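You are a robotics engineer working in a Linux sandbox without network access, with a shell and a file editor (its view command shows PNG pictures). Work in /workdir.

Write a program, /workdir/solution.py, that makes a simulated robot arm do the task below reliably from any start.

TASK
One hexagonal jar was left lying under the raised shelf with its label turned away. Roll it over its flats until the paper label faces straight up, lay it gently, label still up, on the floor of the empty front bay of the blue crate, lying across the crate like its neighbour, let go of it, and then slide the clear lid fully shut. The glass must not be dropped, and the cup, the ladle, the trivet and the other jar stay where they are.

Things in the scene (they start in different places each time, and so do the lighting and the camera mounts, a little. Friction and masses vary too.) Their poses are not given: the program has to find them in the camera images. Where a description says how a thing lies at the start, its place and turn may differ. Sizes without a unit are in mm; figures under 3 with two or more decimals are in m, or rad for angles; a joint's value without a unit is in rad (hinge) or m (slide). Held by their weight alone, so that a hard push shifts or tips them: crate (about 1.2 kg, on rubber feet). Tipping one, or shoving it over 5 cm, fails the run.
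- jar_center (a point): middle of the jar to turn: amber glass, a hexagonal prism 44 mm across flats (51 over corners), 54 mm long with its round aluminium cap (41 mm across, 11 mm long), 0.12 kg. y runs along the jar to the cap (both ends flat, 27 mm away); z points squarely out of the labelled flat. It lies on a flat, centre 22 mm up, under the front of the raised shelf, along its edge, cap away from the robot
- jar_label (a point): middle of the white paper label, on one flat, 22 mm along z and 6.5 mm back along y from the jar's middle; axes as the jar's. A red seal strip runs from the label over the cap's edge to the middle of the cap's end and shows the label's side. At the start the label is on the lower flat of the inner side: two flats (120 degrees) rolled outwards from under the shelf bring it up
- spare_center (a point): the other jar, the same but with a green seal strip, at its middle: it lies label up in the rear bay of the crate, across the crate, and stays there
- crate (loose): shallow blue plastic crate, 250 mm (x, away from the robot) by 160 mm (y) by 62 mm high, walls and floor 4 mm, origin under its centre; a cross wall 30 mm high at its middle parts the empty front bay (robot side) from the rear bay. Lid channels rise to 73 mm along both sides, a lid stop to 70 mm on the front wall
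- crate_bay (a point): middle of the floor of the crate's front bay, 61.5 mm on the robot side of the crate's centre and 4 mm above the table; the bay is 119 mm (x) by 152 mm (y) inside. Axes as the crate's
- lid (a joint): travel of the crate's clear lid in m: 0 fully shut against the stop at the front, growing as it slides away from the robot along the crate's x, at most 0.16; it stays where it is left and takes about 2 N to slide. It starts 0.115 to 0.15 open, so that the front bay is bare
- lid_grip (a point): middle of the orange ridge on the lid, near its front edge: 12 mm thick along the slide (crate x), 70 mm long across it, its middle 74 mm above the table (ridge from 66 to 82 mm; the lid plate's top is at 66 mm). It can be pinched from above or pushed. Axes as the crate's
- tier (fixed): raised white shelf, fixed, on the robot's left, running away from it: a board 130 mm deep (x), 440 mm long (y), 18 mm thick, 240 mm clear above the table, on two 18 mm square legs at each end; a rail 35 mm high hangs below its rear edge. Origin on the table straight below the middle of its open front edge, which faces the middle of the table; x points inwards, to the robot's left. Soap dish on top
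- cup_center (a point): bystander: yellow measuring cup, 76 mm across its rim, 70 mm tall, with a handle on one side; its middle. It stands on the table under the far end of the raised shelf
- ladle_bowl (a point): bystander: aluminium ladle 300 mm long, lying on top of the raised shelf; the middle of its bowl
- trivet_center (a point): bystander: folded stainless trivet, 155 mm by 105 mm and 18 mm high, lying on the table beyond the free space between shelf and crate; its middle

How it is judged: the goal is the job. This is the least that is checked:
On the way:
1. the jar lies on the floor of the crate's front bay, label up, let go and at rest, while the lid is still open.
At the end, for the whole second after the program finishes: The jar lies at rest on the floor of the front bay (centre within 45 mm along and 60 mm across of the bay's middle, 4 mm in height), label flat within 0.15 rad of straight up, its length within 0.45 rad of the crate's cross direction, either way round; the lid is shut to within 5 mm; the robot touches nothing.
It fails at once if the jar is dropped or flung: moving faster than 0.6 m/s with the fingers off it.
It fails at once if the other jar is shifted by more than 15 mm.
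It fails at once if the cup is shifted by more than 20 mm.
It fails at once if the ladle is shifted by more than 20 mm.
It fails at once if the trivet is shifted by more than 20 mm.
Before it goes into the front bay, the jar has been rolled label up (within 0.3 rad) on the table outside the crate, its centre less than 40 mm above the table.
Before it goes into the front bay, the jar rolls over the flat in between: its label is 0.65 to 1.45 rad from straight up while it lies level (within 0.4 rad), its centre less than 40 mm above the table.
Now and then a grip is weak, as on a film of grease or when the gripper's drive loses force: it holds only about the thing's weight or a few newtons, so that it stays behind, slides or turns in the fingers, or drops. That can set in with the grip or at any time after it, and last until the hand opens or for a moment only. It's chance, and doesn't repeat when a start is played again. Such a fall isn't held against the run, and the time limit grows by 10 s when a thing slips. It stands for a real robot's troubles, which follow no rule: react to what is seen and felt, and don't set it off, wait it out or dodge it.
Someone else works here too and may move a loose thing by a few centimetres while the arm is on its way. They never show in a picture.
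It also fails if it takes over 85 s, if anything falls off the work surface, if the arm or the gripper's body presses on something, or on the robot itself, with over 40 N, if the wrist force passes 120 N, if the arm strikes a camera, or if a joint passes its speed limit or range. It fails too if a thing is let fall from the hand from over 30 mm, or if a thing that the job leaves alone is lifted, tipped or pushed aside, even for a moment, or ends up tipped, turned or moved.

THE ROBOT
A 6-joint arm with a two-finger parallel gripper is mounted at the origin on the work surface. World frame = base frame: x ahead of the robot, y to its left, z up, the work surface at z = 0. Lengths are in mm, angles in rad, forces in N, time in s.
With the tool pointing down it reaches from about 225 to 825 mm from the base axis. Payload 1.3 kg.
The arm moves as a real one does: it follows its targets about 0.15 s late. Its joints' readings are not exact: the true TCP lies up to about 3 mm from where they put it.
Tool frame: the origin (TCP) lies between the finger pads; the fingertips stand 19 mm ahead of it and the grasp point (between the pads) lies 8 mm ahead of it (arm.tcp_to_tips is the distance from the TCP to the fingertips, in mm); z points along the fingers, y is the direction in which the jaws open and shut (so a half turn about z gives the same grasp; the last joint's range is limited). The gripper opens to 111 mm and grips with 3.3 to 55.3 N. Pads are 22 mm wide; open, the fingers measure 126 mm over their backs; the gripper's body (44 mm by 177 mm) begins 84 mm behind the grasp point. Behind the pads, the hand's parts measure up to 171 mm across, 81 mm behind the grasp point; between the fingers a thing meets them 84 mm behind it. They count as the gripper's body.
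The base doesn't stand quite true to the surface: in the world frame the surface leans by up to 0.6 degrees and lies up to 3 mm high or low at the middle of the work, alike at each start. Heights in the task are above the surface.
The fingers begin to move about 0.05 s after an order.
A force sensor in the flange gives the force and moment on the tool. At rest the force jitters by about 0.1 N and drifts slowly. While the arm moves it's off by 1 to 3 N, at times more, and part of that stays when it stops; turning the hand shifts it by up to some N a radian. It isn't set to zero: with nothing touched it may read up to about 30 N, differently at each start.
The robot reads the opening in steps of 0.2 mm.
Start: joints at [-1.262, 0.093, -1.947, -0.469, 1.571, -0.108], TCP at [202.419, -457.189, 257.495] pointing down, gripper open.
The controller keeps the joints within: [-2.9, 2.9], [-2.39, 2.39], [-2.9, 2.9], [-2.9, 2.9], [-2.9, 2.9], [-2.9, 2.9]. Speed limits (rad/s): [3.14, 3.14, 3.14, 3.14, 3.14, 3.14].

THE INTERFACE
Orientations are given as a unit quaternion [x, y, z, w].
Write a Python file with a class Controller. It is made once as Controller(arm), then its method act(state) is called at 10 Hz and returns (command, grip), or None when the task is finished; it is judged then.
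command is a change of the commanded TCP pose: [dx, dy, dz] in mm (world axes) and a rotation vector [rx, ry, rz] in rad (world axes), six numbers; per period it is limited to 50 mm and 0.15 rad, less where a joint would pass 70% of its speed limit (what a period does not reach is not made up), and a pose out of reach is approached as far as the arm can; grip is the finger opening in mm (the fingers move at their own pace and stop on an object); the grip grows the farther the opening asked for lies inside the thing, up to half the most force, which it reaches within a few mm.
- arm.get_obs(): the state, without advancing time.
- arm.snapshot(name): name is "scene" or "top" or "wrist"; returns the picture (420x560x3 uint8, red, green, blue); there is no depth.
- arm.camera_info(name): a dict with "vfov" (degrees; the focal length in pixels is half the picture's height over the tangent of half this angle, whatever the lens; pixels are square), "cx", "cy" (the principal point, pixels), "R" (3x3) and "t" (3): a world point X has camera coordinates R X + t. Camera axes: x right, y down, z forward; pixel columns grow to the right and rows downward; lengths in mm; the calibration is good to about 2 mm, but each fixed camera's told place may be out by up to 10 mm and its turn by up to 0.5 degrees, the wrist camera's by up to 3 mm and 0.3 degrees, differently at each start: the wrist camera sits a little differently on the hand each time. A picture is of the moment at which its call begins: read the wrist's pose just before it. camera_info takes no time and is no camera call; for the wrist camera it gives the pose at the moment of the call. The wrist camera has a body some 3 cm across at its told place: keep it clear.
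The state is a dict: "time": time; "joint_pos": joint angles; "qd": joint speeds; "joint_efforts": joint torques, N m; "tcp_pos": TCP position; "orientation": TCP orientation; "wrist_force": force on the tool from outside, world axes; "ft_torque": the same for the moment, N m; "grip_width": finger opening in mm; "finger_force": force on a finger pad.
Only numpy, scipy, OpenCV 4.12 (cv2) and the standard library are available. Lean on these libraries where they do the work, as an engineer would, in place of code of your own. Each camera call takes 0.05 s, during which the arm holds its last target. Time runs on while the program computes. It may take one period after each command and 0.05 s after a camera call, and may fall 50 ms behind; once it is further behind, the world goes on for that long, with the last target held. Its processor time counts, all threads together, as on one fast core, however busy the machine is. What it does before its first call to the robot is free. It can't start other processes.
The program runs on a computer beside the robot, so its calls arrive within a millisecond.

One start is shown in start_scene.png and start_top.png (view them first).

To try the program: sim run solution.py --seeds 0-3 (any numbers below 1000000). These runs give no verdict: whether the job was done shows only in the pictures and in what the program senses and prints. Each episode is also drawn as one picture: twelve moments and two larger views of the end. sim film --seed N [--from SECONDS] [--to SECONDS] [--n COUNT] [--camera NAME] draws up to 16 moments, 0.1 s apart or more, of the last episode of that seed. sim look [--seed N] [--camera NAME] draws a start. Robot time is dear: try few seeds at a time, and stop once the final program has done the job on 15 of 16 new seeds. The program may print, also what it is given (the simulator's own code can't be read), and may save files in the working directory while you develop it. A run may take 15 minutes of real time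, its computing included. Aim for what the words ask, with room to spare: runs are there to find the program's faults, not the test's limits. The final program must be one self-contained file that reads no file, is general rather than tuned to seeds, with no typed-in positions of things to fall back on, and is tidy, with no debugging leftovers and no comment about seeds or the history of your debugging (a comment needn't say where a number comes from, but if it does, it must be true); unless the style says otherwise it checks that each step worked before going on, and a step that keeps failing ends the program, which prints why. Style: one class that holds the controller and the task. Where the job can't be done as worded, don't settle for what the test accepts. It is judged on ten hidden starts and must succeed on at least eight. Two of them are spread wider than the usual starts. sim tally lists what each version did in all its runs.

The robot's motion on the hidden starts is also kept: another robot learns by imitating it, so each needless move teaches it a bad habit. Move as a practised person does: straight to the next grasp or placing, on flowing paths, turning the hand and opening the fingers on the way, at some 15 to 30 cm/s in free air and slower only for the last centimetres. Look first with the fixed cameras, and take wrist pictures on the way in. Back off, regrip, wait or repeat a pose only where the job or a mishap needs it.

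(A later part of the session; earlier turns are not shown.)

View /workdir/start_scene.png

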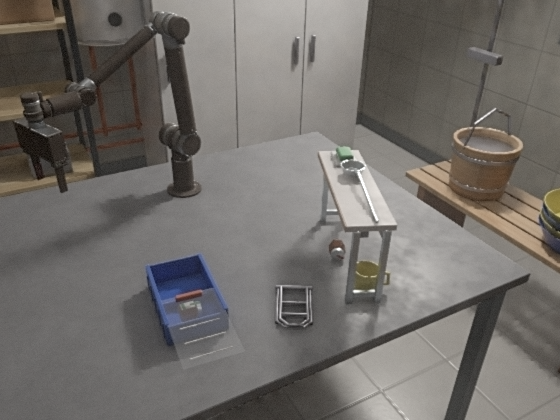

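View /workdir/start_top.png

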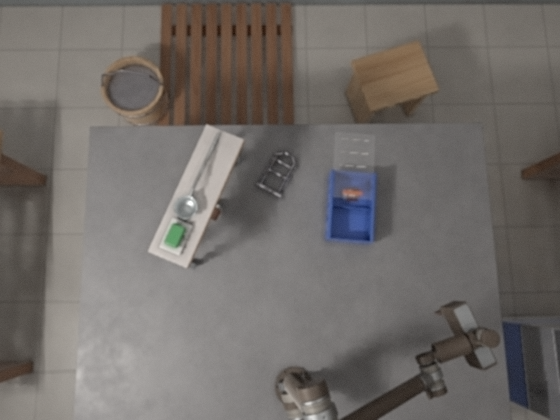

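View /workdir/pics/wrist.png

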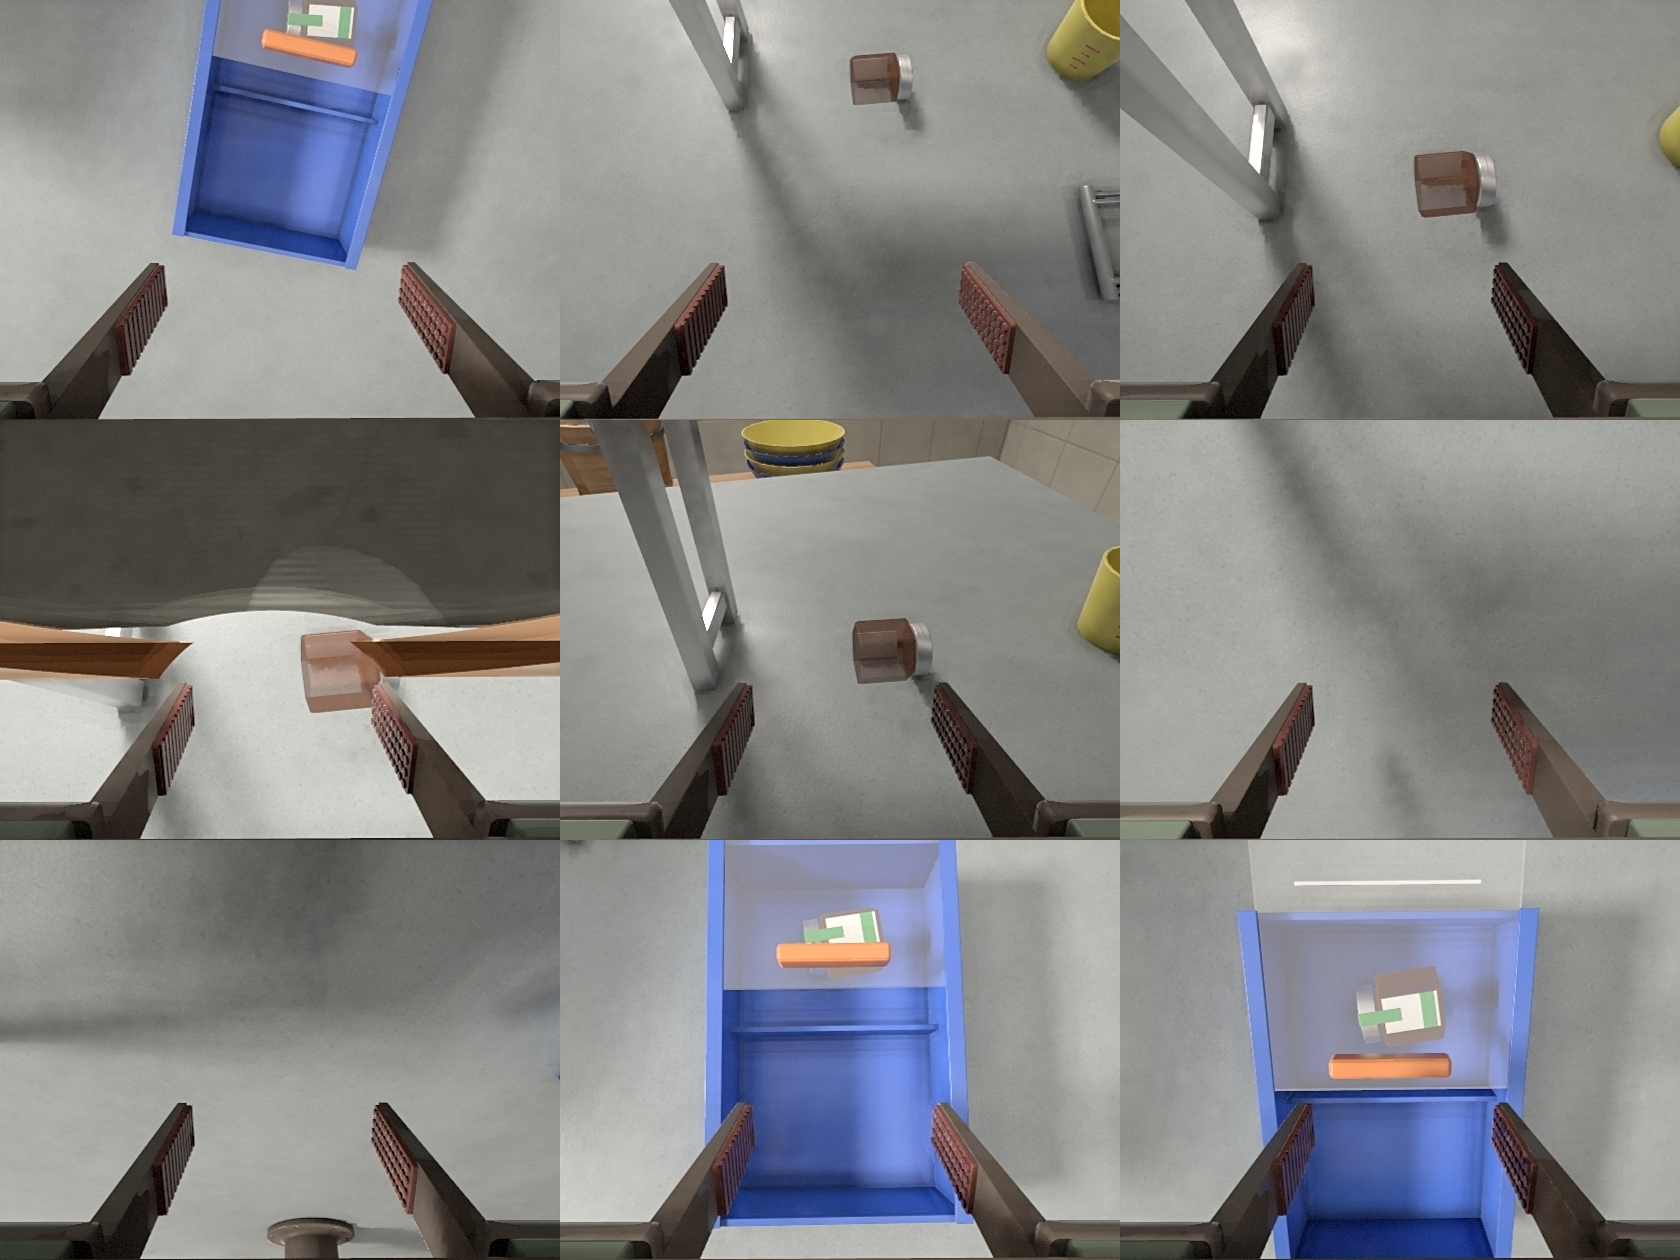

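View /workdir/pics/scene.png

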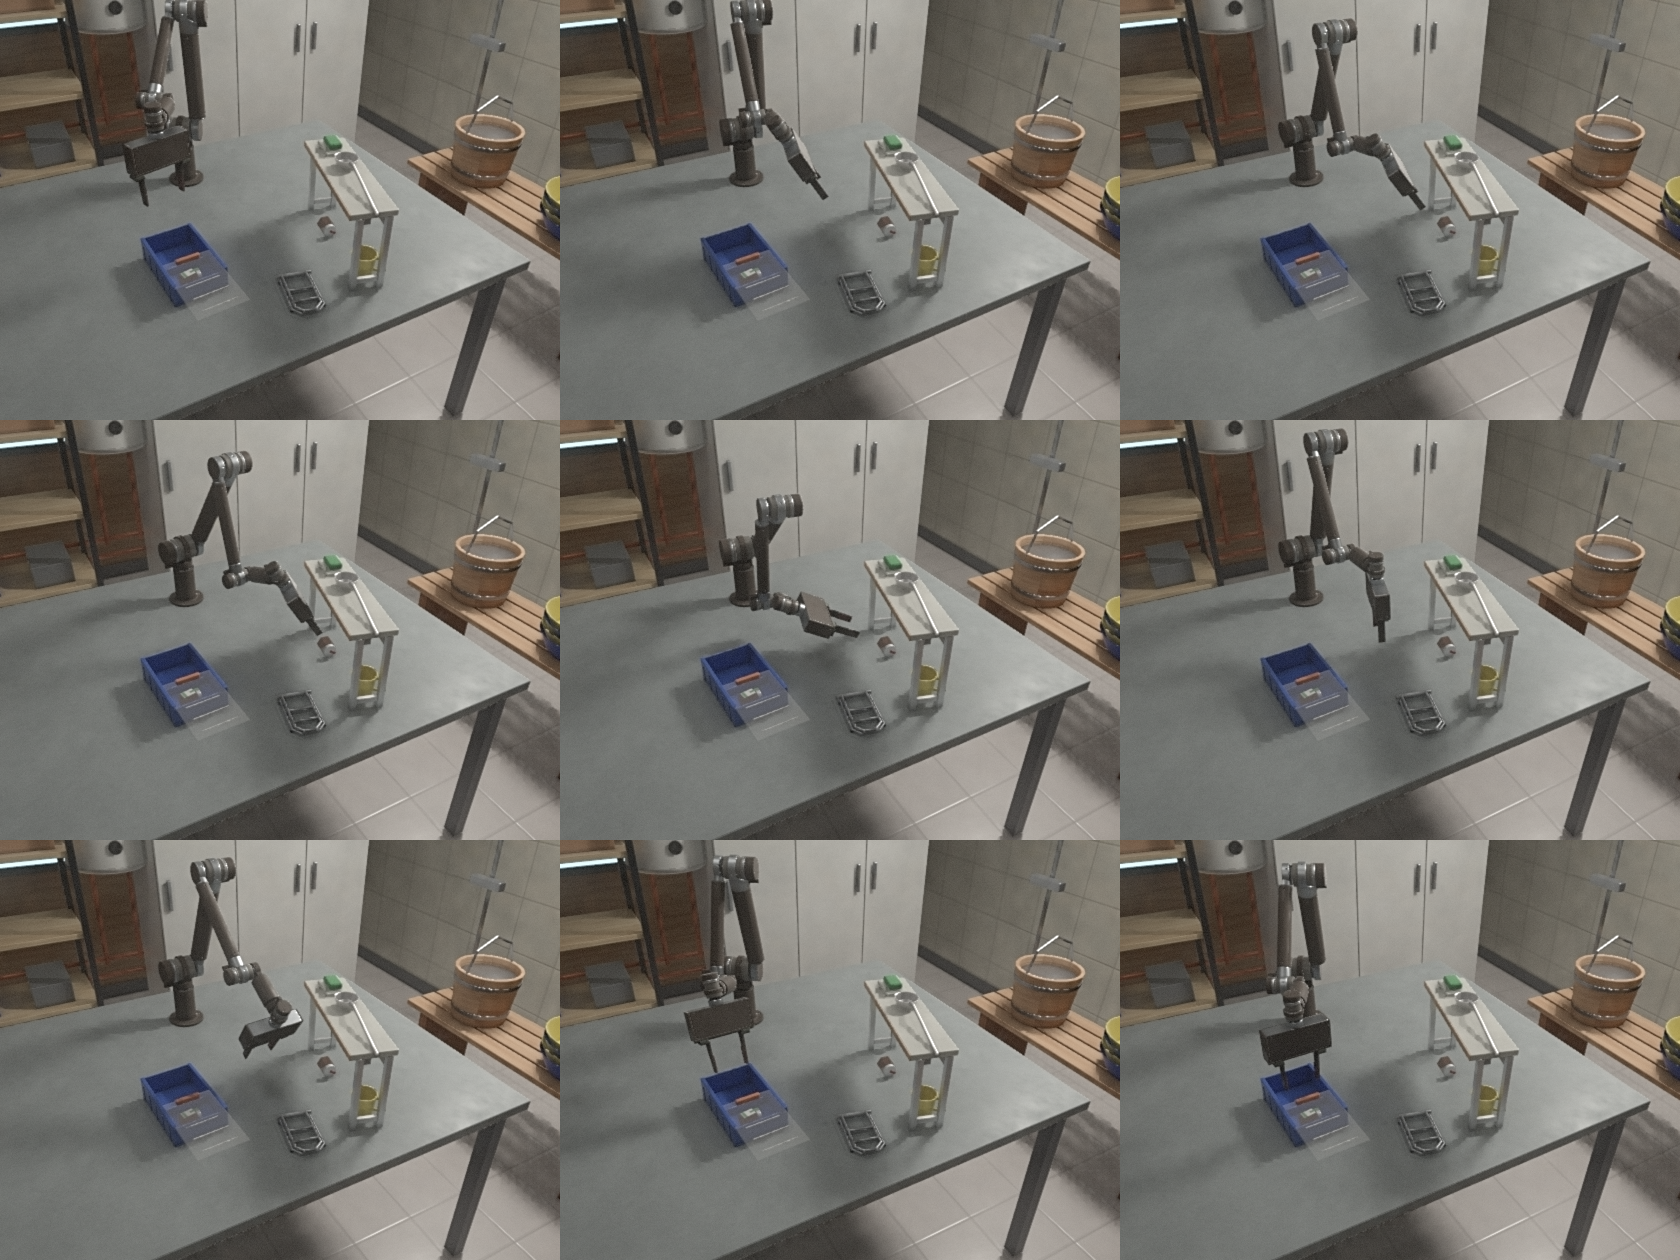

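```bash
cd /workdir; cat > kin.py <<'E'
import pickle,numpy as np
from scipy.spatial.transform import Rotation as Ro
from scipy.optimize import least_squares
def rot(ax,a): return Ro.from_rotvec(np.array(ax,float)*a).as_matrix()
def fk(q,P):
    d1,a2,a3,off,d5,d6=P[:6]
    R=rot([0,0,1],q[0]); p=np.array([0,0,d1]); pts=[p]
    R=R@rot([0,1,0],q[1]); p=p+R@[0,0,a2]; pts.append(p)
    R=R@rot([0,1,0],-q[2]); p=p+R@[0,0,a3]; pts.append(p)
    R=R@rot([0,1,0],q[3]); p=p+R@[0,off,0]; pts.append(p); p=p+R@[0,0,d5]; pts.append(p)
    R=R@rot([0,0,1],-(q[4]-np.pi/2)*-1); p=p+R@[d6,0,0]; pts.append(p)
    R=R@rot([1,0,0],q[5])@np.array([[0,0,1],[0,-1,0],[1,0,0.]])
    return p,R,pts
if __name__=='__main__':
    log,pics=pickle.load(open('data/ex1.pkl','rb'))
    f=lambda P:np.concatenate([fk(s['joint_pos'],P)[0]-s['tcp_pos'] for s,_,_ in log])
    r=least_squares(f,[200,400,400,50,130,220]); print(r.x,np.abs(r.fun).max())
    for s,_,_ in log[::40]: print(Ro.from_matrix(fk(s['joint_pos'],r.x)[1].T@Ro.from_quat(s['orientation']).as_matrix()).as_rotvec())
    s=log[0][0]; c=pickle.load(open('data/s0.pkl','rb'));R=Ro.from_quat(c['st']['orientation']).as_matrix();ci=c['wrist'][0]
    print(R.T@(-ci['R'].T@ci['t']-c['st']['tcp_pos']), (ci['R']@R).round(3))
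E
python3 kin.py
```

```text
[206.05 410.59 337.32  53.7  158.19 204.85] 3.552713678800501e-13
[-2.45208612e-16  1.51704613e-16 -2.90830090e-16]
[-7.47925513e-17  3.12668316e-17 -3.50033147e-16]
[-1.31705686e-16  5.78466086e-17 -2.96492836e-17]
[-7.95345633e-17 -1.82941545e-16 -1.85295549e-16]
[-2.20796687e-16  5.22843351e-17 -1.23961643e-16]
[  80.98318285   -1.65363986 -146.3934576 ] [[-0.     1.     0.001]
 [-0.958 -0.    -0.286]
 [-0.286 -0.001  0.958]]
```

```bash
cd /workdir; cat > z.py <<'E'
import pickle,numpy as np,cv2
log,pics=pickle.load(open('data/ex1.pkl','rb'))
o=[];f=[]
for k,(u,v) in ((2,(320,78)),(3,(335,184)),(5,(333,230)),(9,(280,168))):
    im=pics[k]['wrist'][1][v-60:v+60,u-60:u+60]
    o.append(cv2.resize(im[:,:,::-1],None,fx=4,fy=4,interpolation=cv2.INTER_CUBIC))
    g=cv2.GaussianBlur(im.astype(np.float32),(0,0),1)
    a=(g[...,0]-g[...,1])/(g[...,0]+g[...,1]+10)
    print(np.percentile(a,[5,50,75,85,95]))
    f.append(cv2.resize(cv2.applyColorMap(np.clip(a*800+30,0,255).astype(np.uint8),cv2.COLORMAP_JET),None,fx=4,fy=4))
cv2.imwrite('pics/a.png',np.vstack([np.hstack(o),np.hstack(f)]))
E
python3 z.py
```

View /workdir/pics/a.png

```text
[-0.00341426 -0.00151381  0.00020041  0.04443108  0.10811049]
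[-0.00384312 -0.00170843  0.04916282  0.10384551  0.14588447]
[-0.00346767 -0.00083202  0.05164173  0.09687727  0.1468111 ]
[-0.07739562 -0.00082276  0.0418749   0.05558199  0.20424092]
```

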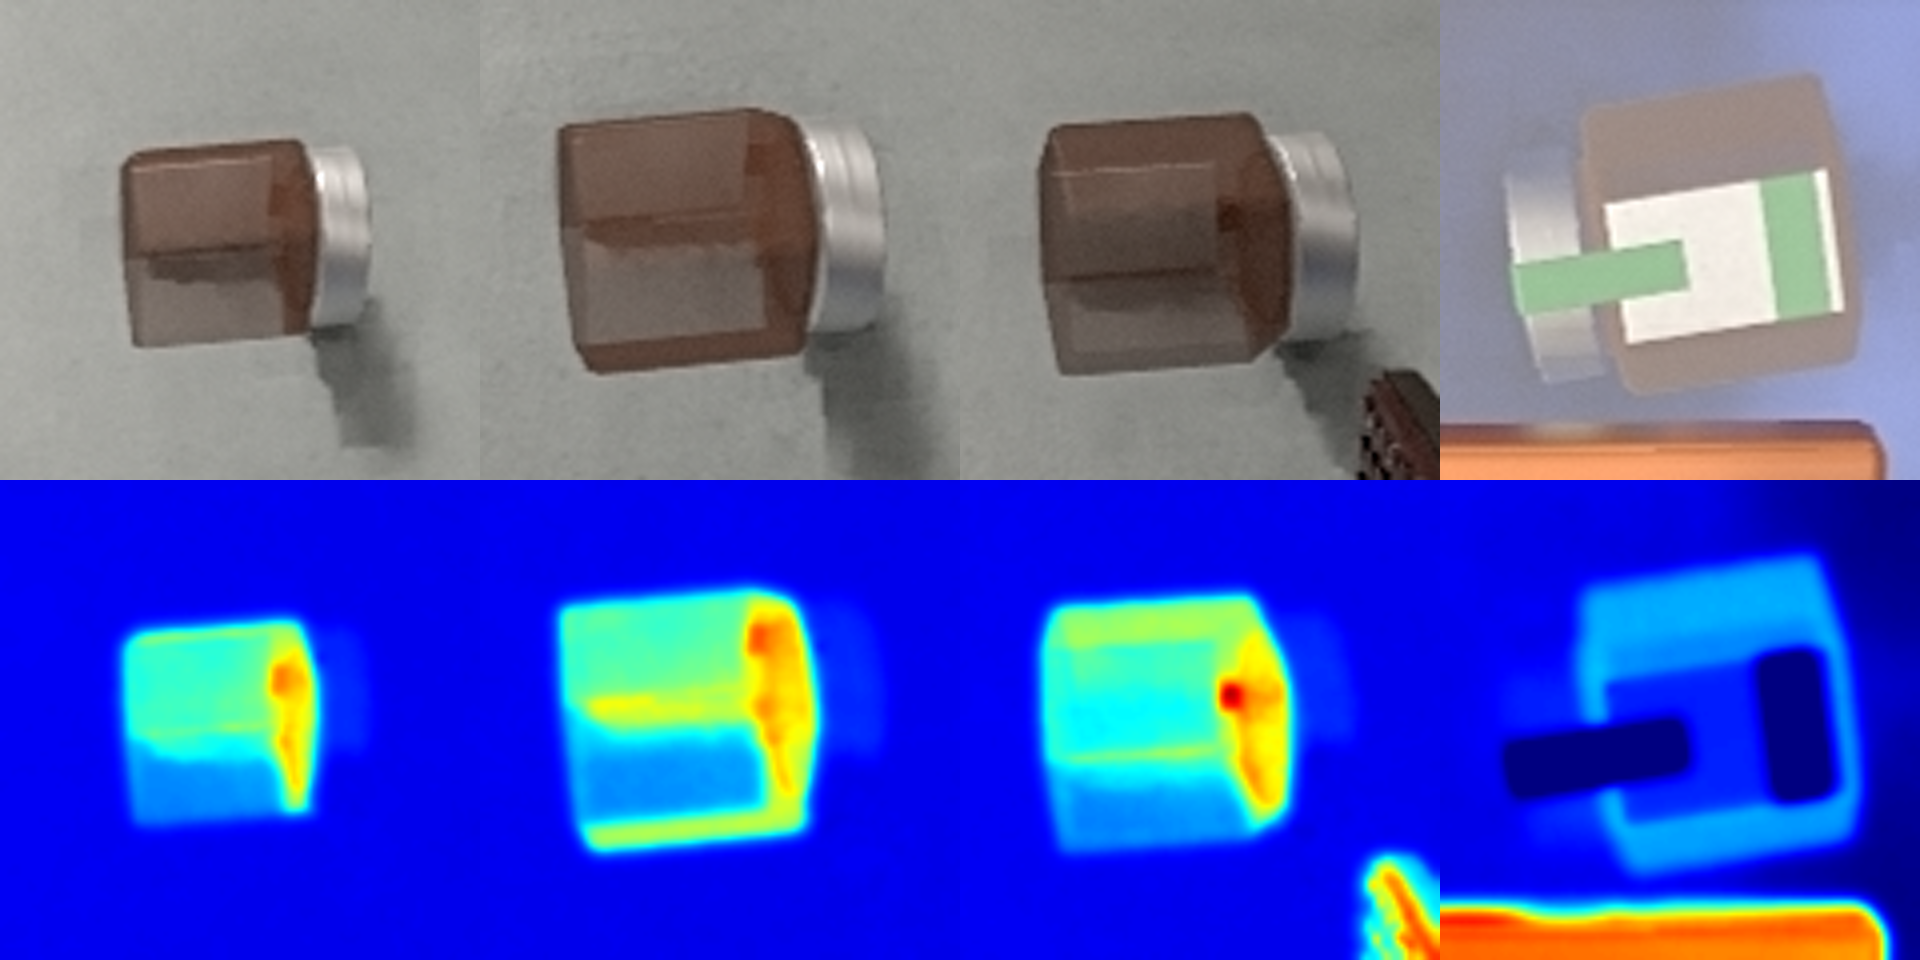

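```bash
cd /workdir; cat > z.py <<'E'
import pickle,numpy as np,cv2
log,pics=pickle.load(open('data/ex1.pkl','rb'))
def rect(c,im,z,x0=700,y0=-80,s=2,w=480,h=700):
    f=210/np.tan(np.radians(c['vfov'])/2);K=np.array([[f,0,c['cx']],[0,f,c['cy']],[0,0,1]])
    A=np.array([[0,-1/s,x0],[-1/s,0,y0],[0,0,z]]); H=K@(c['R']@A+np.outer(c['t'],[0,0,1]))
    return cv2.warpPerspective(im[:,:,::-1],H,(w,h),flags=cv2.WARP_INVERSE_MAP|cv2.INTER_CUBIC)
o=[rect(*pics[k][n],73) for k,n in((1,'wrist'),(8,'wrist'),(9,'wrist'),(0,'top'))]
f=[]
for a in o:
    g=cv2.GaussianBlur(a.astype(np.float32),(0,0),1); b=(g[...,0]-g[...,2])/(g[...,0]+g[...,2]+10)
    f.append(cv2.applyColorMap(np.clip(b*500+50,0,255).astype(np.uint8),cv2.COLORMAP_JET))
cv2.imwrite('pics/a.png',np.vstack([np.hstack(o),np.hstack(f)]))
E
python3 z.py
```

View /workdir/pics/a.png

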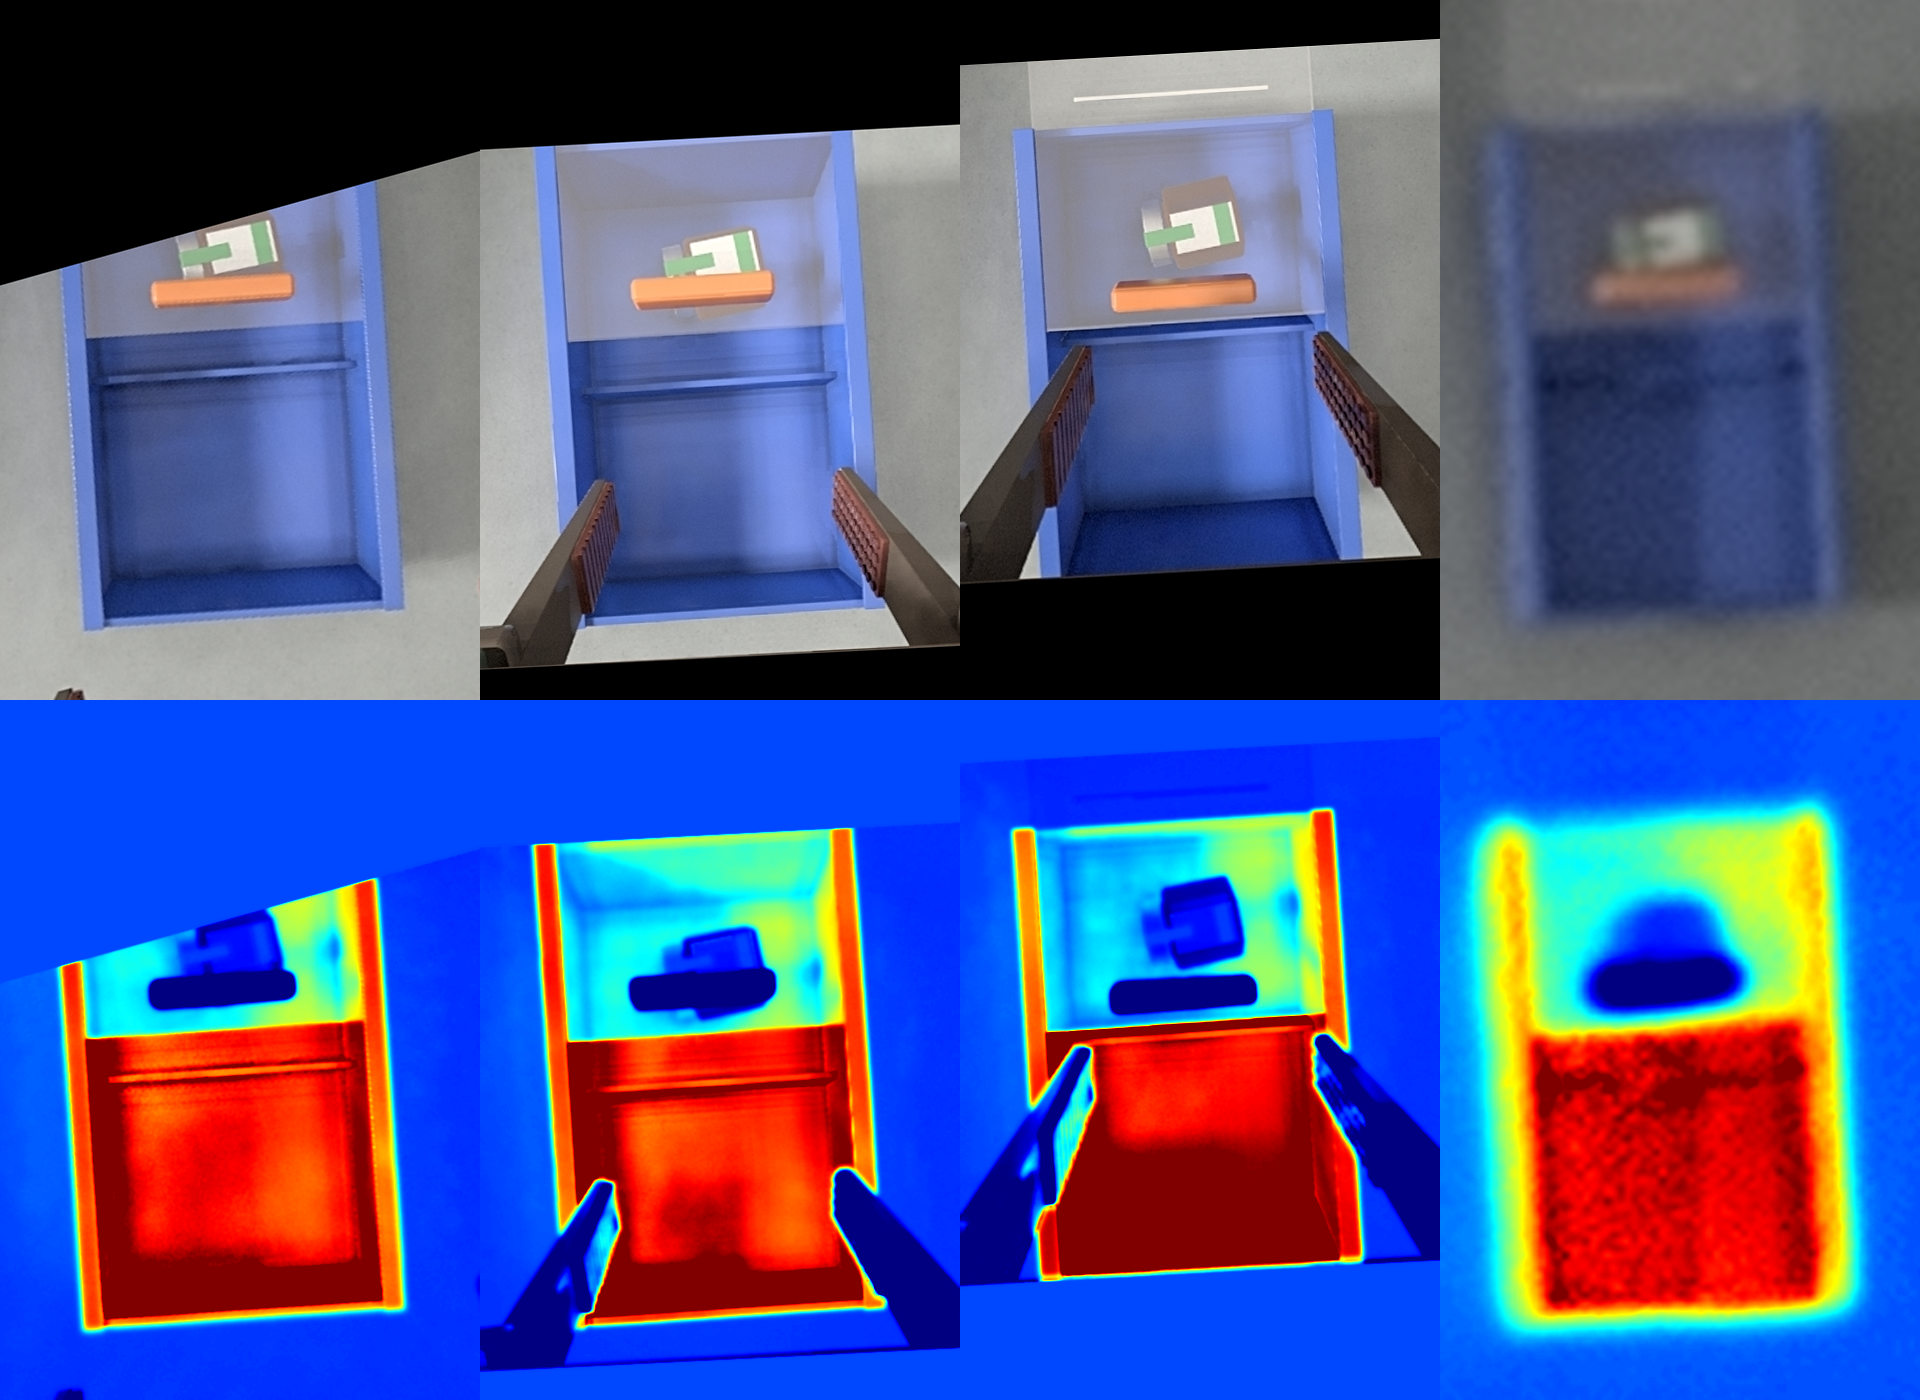

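```bash
cd /workdir; cat > solution.py <<'E'
"""Roll the hexagonal jar label up, lay it in the crate's front bay and shut the lid.

The jar is pinched by its two flat ends, so that tilting the hand about the jaw axis rolls it.
A hand pose is [x, y, z, yaw, tilt]: the place of the hold point (where the jar's axis passes
between the pads), the heading of the jaw axis, and the turn about that axis away from pointing
straight down. Lengths are in mm, angles in rad, forces in N.
"""
from collections import deque
from itertools import product

import cv2
import numpy as np
from scipy.optimize import least_squares
from scipy.spatial.transform import Rotation

# Robot
PERIOD = 0.1
START_TCP = (202.419, -457.189, 257.495)
HOLD = 12.0                     # from the TCP to the hold point
FAST, NEAR, CREEP = 270.0, 130.0, 30.0
TURN_RATE = 1.15
BLEND = np.array([1, 2, 2, 1]) / 6
OPEN, PINCH = 84.0, 38.0
TOUCH = 4.0
WORK_RADIUS = (430.0, 600.0)

# Jar
FLAT = np.pi / 3
JAR_FLAT, JAR_CORNER, JAR_END = 22.0, 25.4, 27.0
CAP_RADIUS, CAP_START = 20.5, 16.0
GLASS = np.array([(x, r * np.cos(k * FLAT), r * np.sin(k * FLAT))
                  for x, r in ((-JAR_END, 24.5), (-25.0, 25.0), (12.0, 25.0), (CAP_START, 21.0))
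                  for k in range(6)])
CAP = np.array([(x, CAP_RADIUS * np.cos(a), CAP_RADIUS * np.sin(a))
                for x in (CAP_START, JAR_END) for a in np.arange(16) * np.pi / 8])

# Shelf and crate
SHELF_HALF, SHELF_TOP = (220.0, 65.0), 258.0
CRATE_HALF = (125.0, 80.0)
CRATE = np.array(list(product((-125.0, 125.0), (-80.0, 80.0), (0.0, 72.0))))
BAY_X, BAY_HALF, BAY_FLOOR = -61.5, (59.5, 76.0), 4.0
RIDGE_SHUT_X, RIDGE_HALF = -103.0, 6.0

# Hand poses
SHELF_TILT = 0.78               # keeps the wrist and its camera clear of the board
PLACE_TILT = 0.38               # keeps the hand clear of the crate's rim
CARRY_HEIGHT = 125.0
PUSH_HEIGHT = 73.0              # of the fingertips, between the lid plate and the ridge's top
TRIES = 4


class Controller:
    """Runs the task as a generator that yields once per control period.

    self.shelf and self.crate are [x, y, heading]. self.jar is [x, y, heading of the cap], and
    self.label is the label's turn from straight up about that heading, in flats (None: unknown).
    """

    def __init__(self, arm):
        self.arm = arm
        self.steps = self.task()
        self.state = self.lead = self.trail = self.sent = None
        self.shelf = self.crate = self.trivet = self.jar = self.ridge_x = None
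        self.label = -2
        self.jar_seen = False
        self.holding = False
        self.grip = 111.0
        self.tick = 0

    def act(self, state):
        self.state = state
        self.tick += 1
        try:
            next(self.steps)
        except StopIteration:
            return None
        except RuntimeError as reason:
            print(f"Stopping: {reason}")
            return None
        self.trail.append(self.lead.copy())
        position, turn = self.tcp_of(BLEND @ np.array(self.trail))
        command = np.r_[position - self.sent[0], (turn * self.sent[1].inv()).as_rotvec()]
        self.sent = position, turn
        return command, self.grip

    # ------------------------------------------------------------------ task

    def task(self):
        self.start_motion()
        self.survey()
        for _ in range(TRIES):
            yield from self.stow_jar()
            if (yield from self.shut_lid()):
                print("The jar lies label up in the front bay and the lid is shut.")
                return
        raise RuntimeError("the lid does not shut")

    def stow_jar(self):
        """Take the step that the jar's present place and turn call for, until it is stowed."""
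        for _ in range(3 * TRIES):
            if self.jar_is_stowed():
                return
            if not (yield from self.take_jar()):
                yield from self.find_jar()
                continue
            step = self.next_step()
            done = yield from getattr(self, step)()
            if done and step == "roll" and self.label == 0:
                done = self.label_up_in_hand() and (yield from self.lay_in_bay())
            yield from self.let_go()
            if not (done and self.look_at_jar()):
                yield from self.find_jar()
        raise RuntimeError("the jar keeps ending up somewhere other than label up in the bay")
E
echo
```

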